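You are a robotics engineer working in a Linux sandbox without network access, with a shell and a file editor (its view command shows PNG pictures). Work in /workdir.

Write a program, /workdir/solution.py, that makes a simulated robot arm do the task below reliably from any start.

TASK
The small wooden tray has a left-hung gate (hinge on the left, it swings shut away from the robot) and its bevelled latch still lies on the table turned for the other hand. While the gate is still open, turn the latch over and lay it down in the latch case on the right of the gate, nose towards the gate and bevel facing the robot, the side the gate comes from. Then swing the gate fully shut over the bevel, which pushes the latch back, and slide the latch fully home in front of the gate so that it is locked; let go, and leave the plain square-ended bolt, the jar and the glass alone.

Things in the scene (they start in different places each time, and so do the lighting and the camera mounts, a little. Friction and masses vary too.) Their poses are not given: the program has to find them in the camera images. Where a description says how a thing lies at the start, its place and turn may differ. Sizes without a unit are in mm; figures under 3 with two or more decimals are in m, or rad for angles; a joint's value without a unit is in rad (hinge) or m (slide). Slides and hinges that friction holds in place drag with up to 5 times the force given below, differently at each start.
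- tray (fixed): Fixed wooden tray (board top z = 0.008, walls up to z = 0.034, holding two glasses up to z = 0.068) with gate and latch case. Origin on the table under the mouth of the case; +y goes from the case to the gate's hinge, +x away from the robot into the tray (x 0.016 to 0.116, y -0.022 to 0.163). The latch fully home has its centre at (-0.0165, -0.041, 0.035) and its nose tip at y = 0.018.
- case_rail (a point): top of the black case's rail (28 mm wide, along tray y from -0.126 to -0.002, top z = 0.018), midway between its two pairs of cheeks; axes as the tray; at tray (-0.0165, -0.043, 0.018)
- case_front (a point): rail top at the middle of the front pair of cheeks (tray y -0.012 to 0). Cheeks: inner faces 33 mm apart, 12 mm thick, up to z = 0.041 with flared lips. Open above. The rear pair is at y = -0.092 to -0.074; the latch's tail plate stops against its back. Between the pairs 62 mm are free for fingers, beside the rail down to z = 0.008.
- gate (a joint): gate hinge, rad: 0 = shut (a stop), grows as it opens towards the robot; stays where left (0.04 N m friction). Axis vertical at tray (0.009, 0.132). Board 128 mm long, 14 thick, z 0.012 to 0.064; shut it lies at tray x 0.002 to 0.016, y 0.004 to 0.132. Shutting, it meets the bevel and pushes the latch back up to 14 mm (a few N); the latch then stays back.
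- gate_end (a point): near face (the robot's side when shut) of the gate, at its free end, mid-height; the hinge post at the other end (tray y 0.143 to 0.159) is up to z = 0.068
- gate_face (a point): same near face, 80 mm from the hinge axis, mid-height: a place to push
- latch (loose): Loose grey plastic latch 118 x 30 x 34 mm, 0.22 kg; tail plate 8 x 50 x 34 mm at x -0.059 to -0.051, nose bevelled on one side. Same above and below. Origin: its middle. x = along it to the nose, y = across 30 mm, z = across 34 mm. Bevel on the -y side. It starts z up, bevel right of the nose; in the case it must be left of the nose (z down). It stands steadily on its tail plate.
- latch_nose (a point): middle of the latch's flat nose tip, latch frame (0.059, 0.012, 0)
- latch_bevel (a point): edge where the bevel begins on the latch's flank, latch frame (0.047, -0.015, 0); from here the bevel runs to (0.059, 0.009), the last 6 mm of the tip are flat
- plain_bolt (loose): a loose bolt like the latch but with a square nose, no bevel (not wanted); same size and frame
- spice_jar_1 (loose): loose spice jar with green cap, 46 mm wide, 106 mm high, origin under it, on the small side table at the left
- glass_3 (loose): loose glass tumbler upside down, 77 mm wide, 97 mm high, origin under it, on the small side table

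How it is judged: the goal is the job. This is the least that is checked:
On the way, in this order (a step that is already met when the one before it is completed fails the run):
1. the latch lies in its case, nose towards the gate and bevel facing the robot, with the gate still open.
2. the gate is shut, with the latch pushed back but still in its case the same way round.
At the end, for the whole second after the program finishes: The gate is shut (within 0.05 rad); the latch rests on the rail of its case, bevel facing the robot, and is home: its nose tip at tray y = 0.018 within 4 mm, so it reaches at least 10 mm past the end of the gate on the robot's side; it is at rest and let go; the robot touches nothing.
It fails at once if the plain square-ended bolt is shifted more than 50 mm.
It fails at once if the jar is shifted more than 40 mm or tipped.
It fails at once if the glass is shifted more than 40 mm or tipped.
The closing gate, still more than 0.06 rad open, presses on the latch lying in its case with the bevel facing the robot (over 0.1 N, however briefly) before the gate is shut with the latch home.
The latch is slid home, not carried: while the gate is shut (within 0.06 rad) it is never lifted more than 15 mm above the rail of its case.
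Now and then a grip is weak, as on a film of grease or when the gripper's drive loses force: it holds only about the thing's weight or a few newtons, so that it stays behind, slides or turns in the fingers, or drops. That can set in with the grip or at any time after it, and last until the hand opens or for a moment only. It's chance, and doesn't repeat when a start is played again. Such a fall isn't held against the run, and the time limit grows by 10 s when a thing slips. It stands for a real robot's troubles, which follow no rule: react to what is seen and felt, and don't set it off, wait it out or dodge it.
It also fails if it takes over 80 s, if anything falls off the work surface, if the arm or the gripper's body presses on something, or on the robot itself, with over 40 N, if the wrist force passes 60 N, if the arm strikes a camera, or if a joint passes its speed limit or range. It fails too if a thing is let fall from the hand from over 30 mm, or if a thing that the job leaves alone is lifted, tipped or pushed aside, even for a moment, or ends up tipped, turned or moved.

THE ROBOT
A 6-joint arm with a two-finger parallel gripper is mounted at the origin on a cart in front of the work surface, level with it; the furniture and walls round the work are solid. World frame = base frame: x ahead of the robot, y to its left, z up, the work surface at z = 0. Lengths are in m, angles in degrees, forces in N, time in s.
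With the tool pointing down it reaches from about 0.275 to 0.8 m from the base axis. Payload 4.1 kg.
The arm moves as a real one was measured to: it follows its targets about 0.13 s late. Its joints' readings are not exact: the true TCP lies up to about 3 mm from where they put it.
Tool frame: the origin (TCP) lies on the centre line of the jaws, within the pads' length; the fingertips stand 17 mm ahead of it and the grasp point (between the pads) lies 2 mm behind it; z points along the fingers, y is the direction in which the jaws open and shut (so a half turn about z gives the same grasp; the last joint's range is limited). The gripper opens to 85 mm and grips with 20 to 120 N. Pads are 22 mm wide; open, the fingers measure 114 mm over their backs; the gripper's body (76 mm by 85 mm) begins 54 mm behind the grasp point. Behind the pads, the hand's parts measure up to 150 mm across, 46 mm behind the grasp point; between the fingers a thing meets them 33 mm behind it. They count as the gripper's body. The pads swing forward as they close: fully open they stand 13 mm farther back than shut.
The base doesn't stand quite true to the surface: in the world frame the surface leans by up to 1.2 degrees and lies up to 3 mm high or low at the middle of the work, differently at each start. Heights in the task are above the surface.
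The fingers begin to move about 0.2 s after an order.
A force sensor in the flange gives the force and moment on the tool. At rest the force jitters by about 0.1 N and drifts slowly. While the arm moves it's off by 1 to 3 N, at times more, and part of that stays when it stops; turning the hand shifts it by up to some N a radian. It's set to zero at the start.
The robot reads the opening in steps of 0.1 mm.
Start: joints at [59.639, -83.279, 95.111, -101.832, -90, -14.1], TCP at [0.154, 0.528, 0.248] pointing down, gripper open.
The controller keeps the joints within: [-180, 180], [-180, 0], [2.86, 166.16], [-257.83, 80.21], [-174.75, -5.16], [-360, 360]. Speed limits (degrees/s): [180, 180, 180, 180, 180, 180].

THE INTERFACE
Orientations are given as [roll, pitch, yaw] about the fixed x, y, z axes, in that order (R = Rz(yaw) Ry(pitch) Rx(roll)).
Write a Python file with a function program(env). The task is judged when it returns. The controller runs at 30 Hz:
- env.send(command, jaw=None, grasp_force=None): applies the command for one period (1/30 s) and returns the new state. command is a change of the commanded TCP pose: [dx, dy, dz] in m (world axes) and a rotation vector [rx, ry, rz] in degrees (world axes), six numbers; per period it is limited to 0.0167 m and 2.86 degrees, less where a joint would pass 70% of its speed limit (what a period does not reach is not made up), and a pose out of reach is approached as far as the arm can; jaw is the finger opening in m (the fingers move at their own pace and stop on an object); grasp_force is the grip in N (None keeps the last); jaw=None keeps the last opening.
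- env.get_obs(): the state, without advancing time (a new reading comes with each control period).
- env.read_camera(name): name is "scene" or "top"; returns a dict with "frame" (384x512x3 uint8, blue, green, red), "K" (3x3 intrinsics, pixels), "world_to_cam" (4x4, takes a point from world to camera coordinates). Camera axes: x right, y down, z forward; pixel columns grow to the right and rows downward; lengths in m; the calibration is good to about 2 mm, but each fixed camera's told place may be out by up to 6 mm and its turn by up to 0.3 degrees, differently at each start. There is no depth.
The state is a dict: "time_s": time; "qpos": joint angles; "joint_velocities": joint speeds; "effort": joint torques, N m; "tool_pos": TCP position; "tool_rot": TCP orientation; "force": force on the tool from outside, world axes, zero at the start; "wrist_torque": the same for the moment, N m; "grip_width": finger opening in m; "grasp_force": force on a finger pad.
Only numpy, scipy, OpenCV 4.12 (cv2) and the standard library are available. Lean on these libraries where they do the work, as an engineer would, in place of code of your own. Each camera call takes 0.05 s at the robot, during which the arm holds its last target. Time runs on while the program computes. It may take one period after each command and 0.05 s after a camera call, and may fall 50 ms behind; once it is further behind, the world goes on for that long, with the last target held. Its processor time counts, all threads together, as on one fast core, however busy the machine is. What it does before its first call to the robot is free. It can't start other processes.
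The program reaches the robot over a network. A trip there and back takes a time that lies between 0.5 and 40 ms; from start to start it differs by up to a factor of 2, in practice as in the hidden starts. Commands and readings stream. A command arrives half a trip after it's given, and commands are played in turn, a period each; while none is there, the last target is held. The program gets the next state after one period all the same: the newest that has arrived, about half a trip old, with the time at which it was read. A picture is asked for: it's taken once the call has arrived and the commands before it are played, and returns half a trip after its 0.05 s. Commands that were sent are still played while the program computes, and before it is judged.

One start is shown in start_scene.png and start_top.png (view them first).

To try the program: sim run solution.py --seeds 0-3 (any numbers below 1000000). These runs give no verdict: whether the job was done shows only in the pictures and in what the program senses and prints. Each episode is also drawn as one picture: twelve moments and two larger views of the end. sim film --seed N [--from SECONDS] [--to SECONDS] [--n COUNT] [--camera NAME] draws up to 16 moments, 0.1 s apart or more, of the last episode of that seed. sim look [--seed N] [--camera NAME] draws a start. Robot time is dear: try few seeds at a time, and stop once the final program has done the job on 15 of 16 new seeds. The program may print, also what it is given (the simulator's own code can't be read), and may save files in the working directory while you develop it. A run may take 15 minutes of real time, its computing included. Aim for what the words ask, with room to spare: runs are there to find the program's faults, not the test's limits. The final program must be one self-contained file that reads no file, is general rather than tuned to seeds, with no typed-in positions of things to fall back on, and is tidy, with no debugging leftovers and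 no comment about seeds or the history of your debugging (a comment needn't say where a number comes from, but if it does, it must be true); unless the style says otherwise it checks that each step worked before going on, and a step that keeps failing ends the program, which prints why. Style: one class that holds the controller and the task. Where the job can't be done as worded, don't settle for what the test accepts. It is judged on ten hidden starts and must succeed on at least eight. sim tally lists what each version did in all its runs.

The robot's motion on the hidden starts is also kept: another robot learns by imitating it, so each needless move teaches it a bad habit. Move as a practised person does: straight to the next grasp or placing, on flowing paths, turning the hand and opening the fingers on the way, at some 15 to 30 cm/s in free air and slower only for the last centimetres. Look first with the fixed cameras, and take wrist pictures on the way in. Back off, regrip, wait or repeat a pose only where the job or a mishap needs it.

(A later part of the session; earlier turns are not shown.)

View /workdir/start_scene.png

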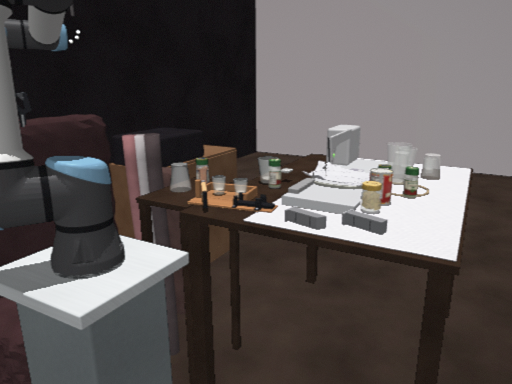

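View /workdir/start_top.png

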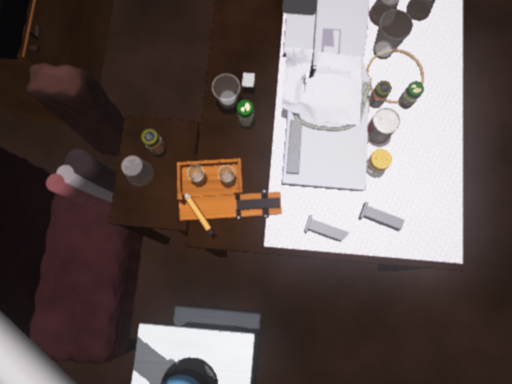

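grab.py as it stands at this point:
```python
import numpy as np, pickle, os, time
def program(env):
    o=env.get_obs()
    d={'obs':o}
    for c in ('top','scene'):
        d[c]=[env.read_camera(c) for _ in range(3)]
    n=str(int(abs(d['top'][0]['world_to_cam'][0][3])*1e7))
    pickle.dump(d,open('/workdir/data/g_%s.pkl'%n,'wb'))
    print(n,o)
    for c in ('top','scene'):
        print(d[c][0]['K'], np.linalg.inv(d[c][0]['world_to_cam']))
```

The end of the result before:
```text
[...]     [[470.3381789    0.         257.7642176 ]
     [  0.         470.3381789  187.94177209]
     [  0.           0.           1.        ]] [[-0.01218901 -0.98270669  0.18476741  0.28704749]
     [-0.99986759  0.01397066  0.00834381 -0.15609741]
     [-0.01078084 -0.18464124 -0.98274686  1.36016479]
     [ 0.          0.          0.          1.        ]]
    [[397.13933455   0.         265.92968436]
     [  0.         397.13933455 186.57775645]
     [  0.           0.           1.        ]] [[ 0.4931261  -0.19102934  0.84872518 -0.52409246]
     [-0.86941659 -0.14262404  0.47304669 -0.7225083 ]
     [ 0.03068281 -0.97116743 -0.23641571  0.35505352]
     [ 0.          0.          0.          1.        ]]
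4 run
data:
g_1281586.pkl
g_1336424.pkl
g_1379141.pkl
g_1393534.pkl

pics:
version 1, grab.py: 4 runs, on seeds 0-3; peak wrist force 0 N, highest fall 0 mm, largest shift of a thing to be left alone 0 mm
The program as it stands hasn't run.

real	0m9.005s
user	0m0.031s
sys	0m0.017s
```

```bash
cd /workdir; sim run grab.py --seeds 4-19 > g.log; python3 - <<'E'
import re,os
t=open('g.log').read()
m={0:'1336424',1:'1393534',2:'1281586',3:'1379141'}
for s,n in re.findall(r"seed (\d+): ran.*?printed:\s+(\d+)",t,re.S): m[int(s)]=n
for s,n in m.items(): os.rename(f'data/g_{n}.pkl',f'data/s{s}.pkl')
E
cat > mont.py <<'E'
import pickle,cv2,numpy as np
def proj(c,P):
    p=c['world_to_cam']@np.r_[P,1];p=c['K']@p[:3];return p[:2]/p[2]
for name,w,h,f in(('top',300,160,2),('scene',300,110,2)):
  T=[]
  for s in range(18):
    d=pickle.load(open(f'data/s{s}.pkl','rb'));c=d[name][0]
    u,v=proj(c,[.5,-.2,0])
    im=cv2.getRectSubPix(c['frame'],(w,h),(round(u)+.5,round(v)+.5))
    im=cv2.resize(im,None,fx=f,fy=f,interpolation=cv2.INTER_CUBIC);cv2.putText(im,str(s),(5,20),0,.7,(0,255,0),2);T.append(im)
  cv2.imwrite(f'm_{name}.png',np.vstack([np.hstack(T[i:i+3]) for i in range(0,18,3)]))
E
python3 mont.py
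```

View /workdir/m_top.png

View /workdir/m_scene.png

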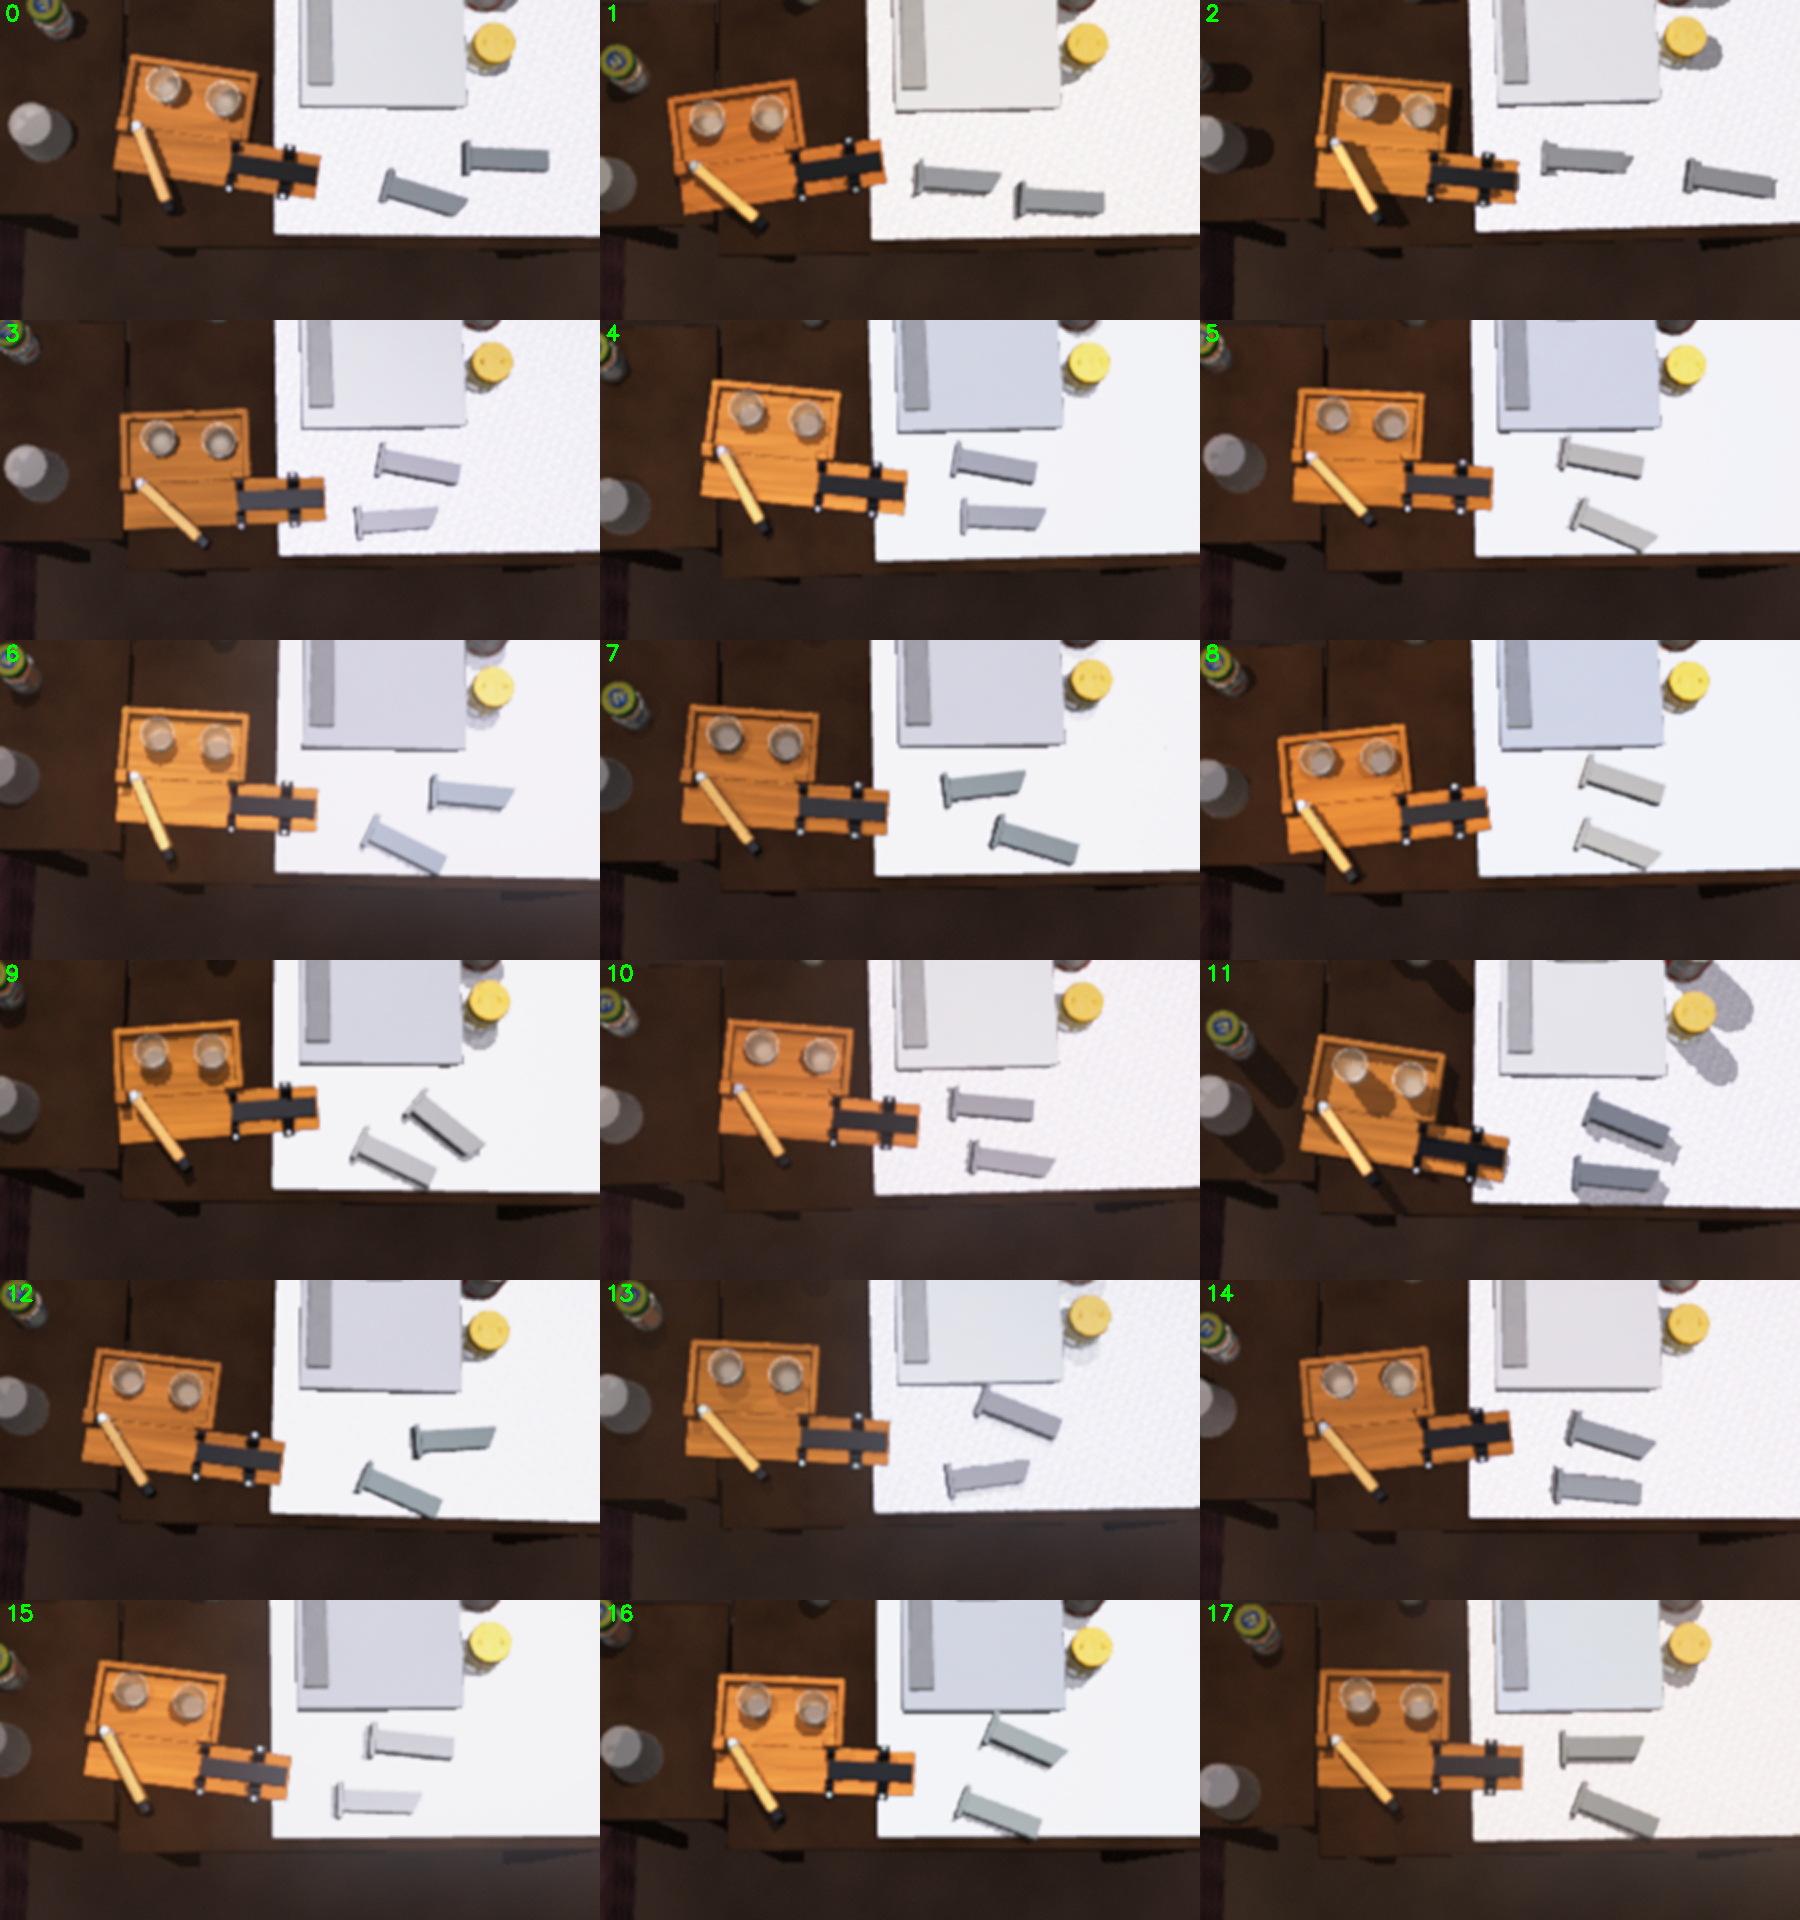

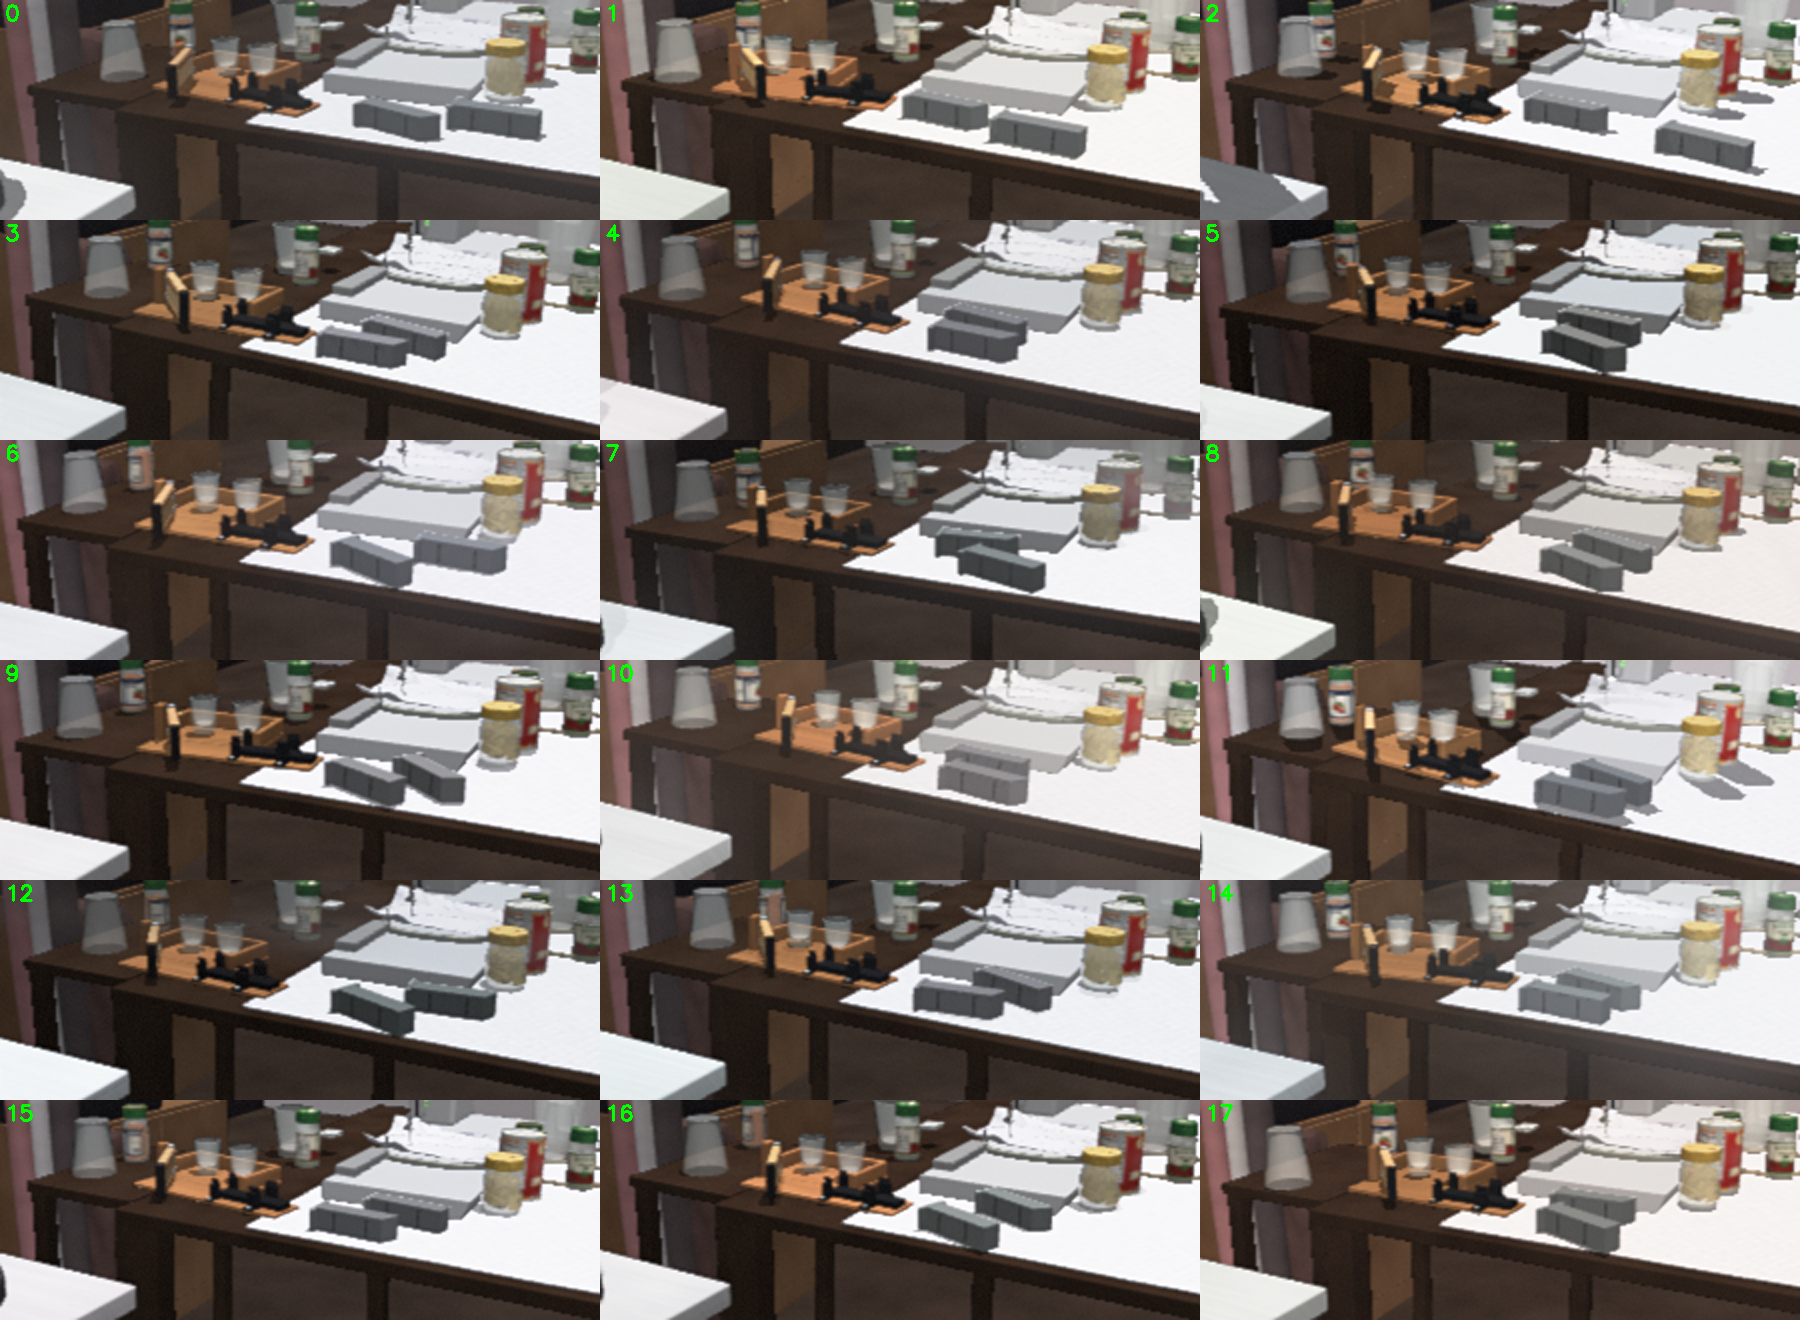

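```bash
cd /workdir; cat > z.py <<'E'
import pickle,cv2,numpy as np
def proj(c,P):
    p=c['world_to_cam']@np.r_[P,1];p=c['K']@p[:3];return p[:2]/p[2]
T=[]
for s in (6,11):
    d=pickle.load(open(f'data/s{s}.pkl','rb'));c=d['top'][0]
    print(np.std(d['top'][0]['frame'].astype(float)-d['top'][1]['frame']))
    H=c['K']@c['world_to_cam'][:3][:,[0,1,3]]@np.array([[0,-.0005,.75],[-.0005,0,.2],[0,0,1]])
    im=cv2.warpPerspective(c['frame'],H,(1800,800),flags=cv2.INTER_CUBIC|cv2.WARP_INVERSE_MAP)
    for x in np.arange(.4,.75,.05):
        for y in np.arange(-.65,.2,.05):
            p=(int((.2-y)/.0005),int((.75-x)/.0005));cv2.circle(im,p,2,(0,0,255),-1)
            if abs(x-.4)<.01: cv2.putText(im,'%.2f'%y,p,0,.5,(0,255,0))
            if abs(y-.15)<.01: cv2.putText(im,'%.2f'%x,p,0,.5,(0,255,0))
    T.append(im)
cv2.imwrite('z.png',np.vstack(T))
T=[]
for s in (6,14):
    d=pickle.load(open(f'data/s{s}.pkl','rb'));c=d['scene'][0]
    u,v=proj(c,[.5,-.2,0.03])
    im=cv2.getRectSubPix(c['frame'],(220,80),(round(u)+.5,round(v)+.5))
    T.append(cv2.resize((255*(im/255)**.7).astype('u1'),None,fx=8,fy=8,interpolation=cv2.INTER_NEAREST))
cv2.imwrite('z2.png',np.vstack(T))
E
python3 z.py; sim look --seed 6; ls pics
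```

View /workdir/z.png

View /workdir/z2.png

```text
0.9020867984167773
0.9031401739208393
picture: /workdir/pics/look_1.png
look_1.png
```

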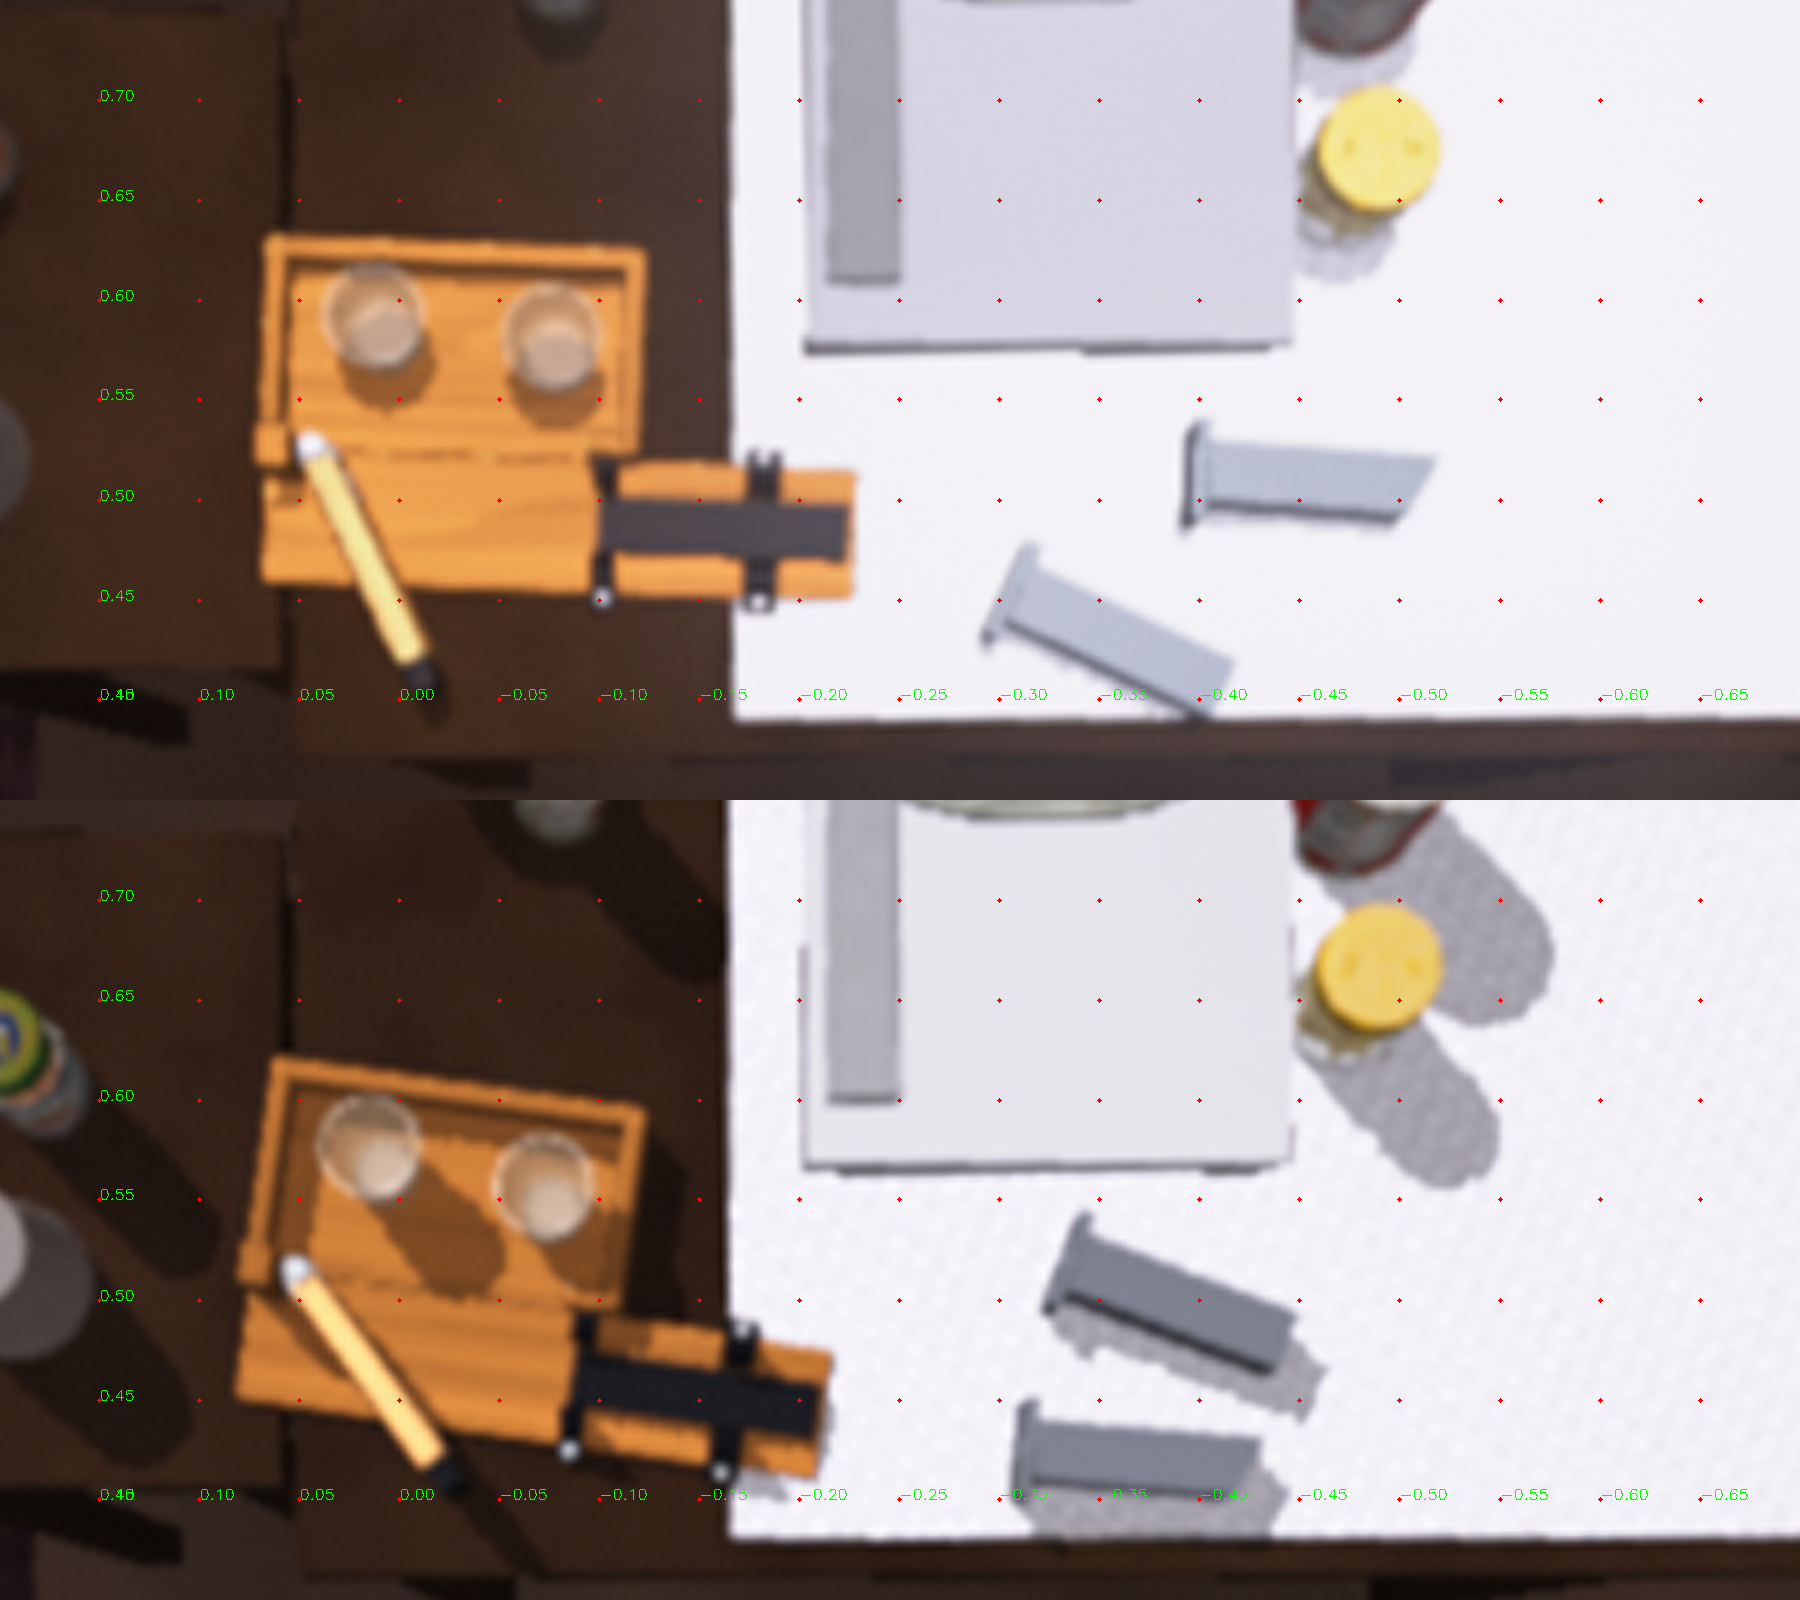

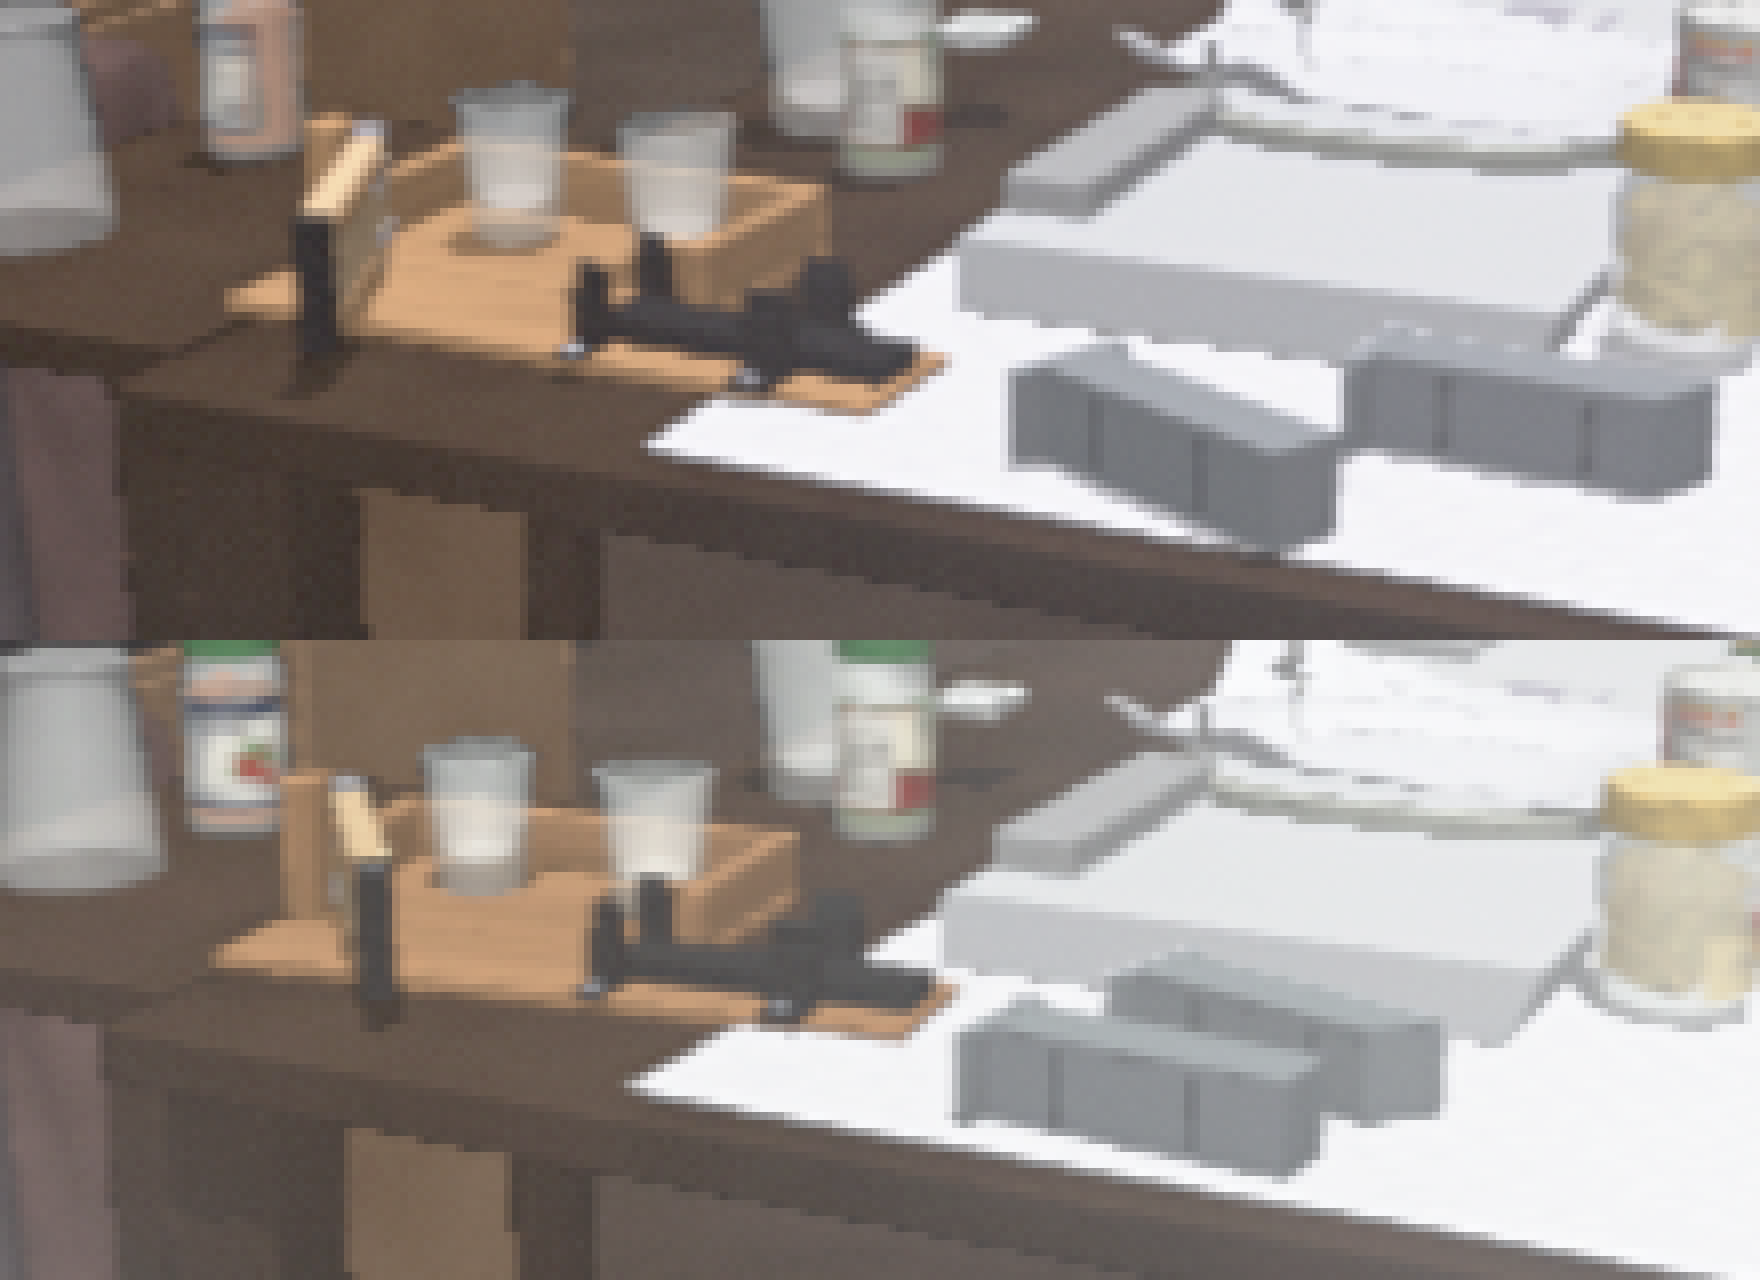

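```bash
cd /workdir; cat > hover.py <<'E'
import numpy as np, pickle
from scipy.spatial.transform import Rotation as Ro
def program(env):
    o=env.get_obs(); P=[o['tool_pos'].copy()]; R=[Ro.from_euler('xyz',o['tool_rot'],degrees=True)]
    log=[];shots=[]
    def go(p,phi,yaw,T,jaw):
        r=Ro.from_euler('z',yaw,degrees=True)*Ro.from_euler('x',phi,degrees=True)*Ro.from_euler('xyz',[180,0,90],degrees=True)
        dp=np.array(p)-P[0];dr=(r*R[0].inv()).as_rotvec(degrees=True);n=int(T*30)
        s=np.diff((1-np.cos(np.linspace(0,np.pi,n+1)))/2)
        for k in list(s)+[0]*14:
            o=env.send(np.r_[dp*k,dr*k],jaw=jaw);P[0]=P[0]+dp*k;log.append((P[0],o))
        R[0]=r
        shots.append(dict(obs=o,top=env.read_camera('top'),scene=env.read_camera('scene')))
        print(p,phi,o['tool_pos'].round(4),o['qpos'].round(1),o['force'].round(2),o['grip_width'])
    go([.46,-.38,.2],20,0,3,.058)
    go([.46,-.38,.075],32,0,1,.058)
    go([.44,-.55,.075],32,-25,1,.058)
    go([.45,-.55,.075],58,0,1,.03)
    go([.45,-.36,.08],58,0,1,.03)
    go([.45,-.36,.08],-58,0,2.6,.03)
    go([.47,-.14,.12],-32,0,1.4,.03)
    go([.47,-.04,.12],0,0,1,.0)
    pickle.dump((shots,log),open('/workdir/data/hover_%d.pkl'%int(abs(shots[0]['top']['world_to_cam'][0][3])*1e7),'wb'))
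E
sim run hover.py --seeds 0-1; cat > z.py <<'E'
import pickle,cv2,numpy as np
def proj(c,P):
    p=c['world_to_cam']@np.r_[P,1];p=c['K']@p[:3];return p[:2]/p[2]
S,log=pickle.load(open('data/hover_1393534.pkl','rb'))
T=[]
for s in S:
  for n in('top','scene'):
    c=s[n];u,v=proj(c,s['obs']['tool_pos'])
    im=cv2.getRectSubPix(c['frame'],(90,90),(round(u)+.5,round(v)+.5))
    T.append(cv2.resize((255*(im/255)**.7).astype('u1'),None,fx=5,fy=5,interpolation=cv2.INTER_CUBIC))
cv2.imwrite('z.png',np.vstack([np.hstack(T[i:i+4]) for i in range(0,16,4)]))
for p,o in log[104:150]: print(round(o['time_s'],3),p[2].round(4),o['tool_pos'][2].round(4),o['force'].round(2))
E
python3 z.py
```

View /workdir/z.png

```text
seed 0: ran (18.16 s)
  peaks (forces smoothed over 0.04 s; joint_speed as a share of its limit): {'wrist_N': 1.12, 'joint_speed': 0.68}
  printed:
    [0.46, -0.38, 0.2] 20 [ 0.4599 -0.3797  0.2   ] [ -57.3  -67.4   79.9  -85.5  -79.3 -148.9] [-2.11  0.32  2.08] 0.058016
    [0.46, -0.38, 0.075] 32 [ 0.4599 -0.3797  0.075 ] [ -59.5  -55.8   82.3  -88.2  -74.4 -153.4] [-2.22 -0.53  2.95] 0.058016
    [0.44, -0.55, 0.075] 32 [ 0.4399 -0.5497  0.075 ] [ -70.4  -44.9   64.2  -85.4  -68.1 -140.1] [ 0.22 -0.02  3.4 ] 0.058016
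    [0.45, -0.55, 0.075] 58 [ 0.4447 -0.5414  0.0732] [ -68.6  -10.8    3.   -27.7  -71.3 -166.9] [-1.73 -2.12  4.91] 0.030043999999999998
    [0.45, -0.36, 0.08] 58 [ 0.4448 -0.3515  0.0784] [ -62.9  -46.6   72.7  -63.   -66.7 -163.3] [-1.97 -3.3   4.76] 0.030043999999999998
    [0.45, -0.36, 0.08] -58 [ 0.4448 -0.3515  0.0784] [ -33.5  -55.   126.6 -205.6 -135.1 -142.3] [-1.5  -3.16 -4.85] 0.030043999999999998
    [0.47, -0.14, 0.12] -32 [ 0.4648 -0.1315  0.1184] [ -15.7  -82.   125.8 -145.  -121.7 -108.4] [-1.46 -1.38 -3.25] 0.030043999999999998
    [0.47, -0.04, 0.12] 0 [ 0.4648 -0.0315  0.1184] [ -20.   -88.2  121.5 -124.8  -91.  -109.2] [-1.19  0.33 -0.65] 0.0
seed 1: ran (18.12 s)
  peaks (forces smoothed over 0.04 s; joint_speed as a share of its limit): {'wrist_N': 1.12, 'joint_speed': 0.68}
  printed:
    [0.46, -0.38, 0.2] 20 [ 0.4599 -0.3797  0.2   ] [ -57.3  -67.4   79.9  -85.5  -79.3 -148.9] [ 0.8   0.56 -0.83] 0.058016
    [0.46, -0.38, 0.075] 32 [ 0.4599 -0.3797  0.075 ] [ -59.5  -55.8   82.3  -88.2  -74.4 -153.4] [ 1.38  0.19 -0.32] 0.058016
    [0.44, -0.55, 0.075] 32 [ 0.4399 -0.5497  0.075 ] [ -70.4  -44.9   64.2  -85.4  -68.1 -140.1] [-0.82 -0.48 -1.88] 0.058016
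    [0.45, -0.55, 0.075] 58 [ 0.4447 -0.5414  0.0732] [ -68.6  -10.8    3.   -27.7  -71.3 -166.9] [ 1.28 -0.7  -3.11] 0.030043999999999998
    [0.45, -0.36, 0.08] 58 [ 0.4448 -0.3516  0.0784] [ -62.9  -46.6   72.7  -63.   -66.7 -163.3] [ 0.84 -0.63 -2.8 ] 0.030043999999999998
    [0.45, -0.36, 0.08] -58 [ 0.4448 -0.3515  0.0784] [ -33.5  -55.   126.6 -205.6 -135.1 -142.3] [0.86 4.52 0.98] 0.030043999999999998
    [0.47, -0.14, 0.12] -32 [ 0.4648 -0.1315  0.1184] [ -15.7  -82.   125.8 -145.  -121.7 -108.4] [0.74 2.95 0.92] 0.030043999999999998
    [0.47, -0.04, 0.12] 0 [ 0.4648 -0.0316  0.1184] [ -20.   -88.2  121.5 -124.8  -91.  -109.2] [0.74 0.61 0.08] 0.0
seed 0 drawn, picture: /workdir/pics/film_22_0.png
seed 1 drawn, picture: /workdir/pics/film_22_1.png
2 run
3.625 0.1997 0.2 [ 0.9   0.92 -0.93]
3.658 0.1986 0.2 [ 0.7   0.82 -1.28]
3.692 0.1969 0.1999 [ 0.7   0.76 -1.06]
3.725 0.1946 0.1996 [ 1.35  1.46 -1.15]
3.758 0.1916 0.1989 [ 1.06  1.44 -1.57]
3.792 0.1881 0.1977 [ 1.29  1.3  -0.32]
3.825 0.1839 0.1959 [ 1.2   0.59 -1.17]
3.858 0.1793 0.1935 [ 0.54  0.54 -0.19]
3.892 0.1742 0.1905 [0.49 0.14 0.49]
3.925 0.1687 0.1869 [ 0.27  0.42 -1.12]
3.958 0.1629 0.1829 [-0.43  0.49 -1.97]
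3.992 0.1568 0.1784 [-0.73  0.5  -0.55]
4.025 0.1505 0.1734 [-1.35  0.5  -1.1 ]
4.058 0.144 0.168 [ 1.89  1.02 -0.45]
4.092 0.1375 0.1623 [ 1.26  0.08 -1.23]
4.125 0.131 0.1563 [ 0.42 -0.64 -0.4 ]
4.158 0.1245 0.1501 [1.6  0.28 0.04]
4.192 0.1182 0.1437 [ 0.18 -0.97 -1.13]
4.225 0.1121 0.1373 [ 1.8  -0.57 -1.78]
4.258 0.1062 0.1309 [ 1.53 -1.69 -0.56]
4.292 0.1008 0.1246 [ 1.54  0.46 -0.57]
4.325 0.0957 0.1184 [ 0.68 -0.07 -1.27]
4.358 0.0911 0.1124 [ 2.73 -0.32  0.02]
4.392 0.0869 0.1067 [ 0.81 -0.59  0.31]
4.425 0.0834 0.1013 [ 0.93 -1.97 -0.23]
4.458 0.0804 0.0963 [ 0.87 -0.11 -0.9 ]
4.492 0.0781 0.0918 [ 1.3   0.95 -1.08]
4.525 0.0764 0.0878 [ 2.76  0.76 -1.9 ]
4.558 0.0753 0.0843 [ 1.72  0.04 -1.22]
4.592 0.075 0.0814 [ 0.66 -0.75 -1.44]
4.625 0.075 0.0792 [ 2.15 -0.64 -1.67]
4.658 0.075 0.0775 [ 1.46 -0.61 -2.45]
4.692 0.075 0.0764 [ 1.24 -0.58 -2.32]
4.725 0.075 0.0758 [ 1.12  0.09 -1.69]
4.758 0.075 0.0754 [ 1.39 -0.05 -1.32]
4.792 0.075 0.0752 [ 0.95  0.39 -0.94]
4.825 0.075 0.0751 [ 1.39  0.65 -1.17]
4.858 0.075 0.0751 [ 1.24  0.39 -0.8 ]
4.892 0.075 0.075 [ 1.27  0.54 -0.76]
4.925 0.075 0.075 [ 1.12  0.24 -0.82]
4.958 0.075 0.075 [ 0.87  0.06 -0.84]
4.992 0.075 0.075 [ 1.   -0.21 -0.84]
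5.025 0.075 0.075 [ 1.11  0.1  -0.79]
5.058 0.075 0.075 [ 1.38  0.19 -0.32]
5.225 0.075 0.075 [ 1.13 -0.07 -0.71]
5.258 0.075 0.075 [ 1.06  0.38 -0.64]
```

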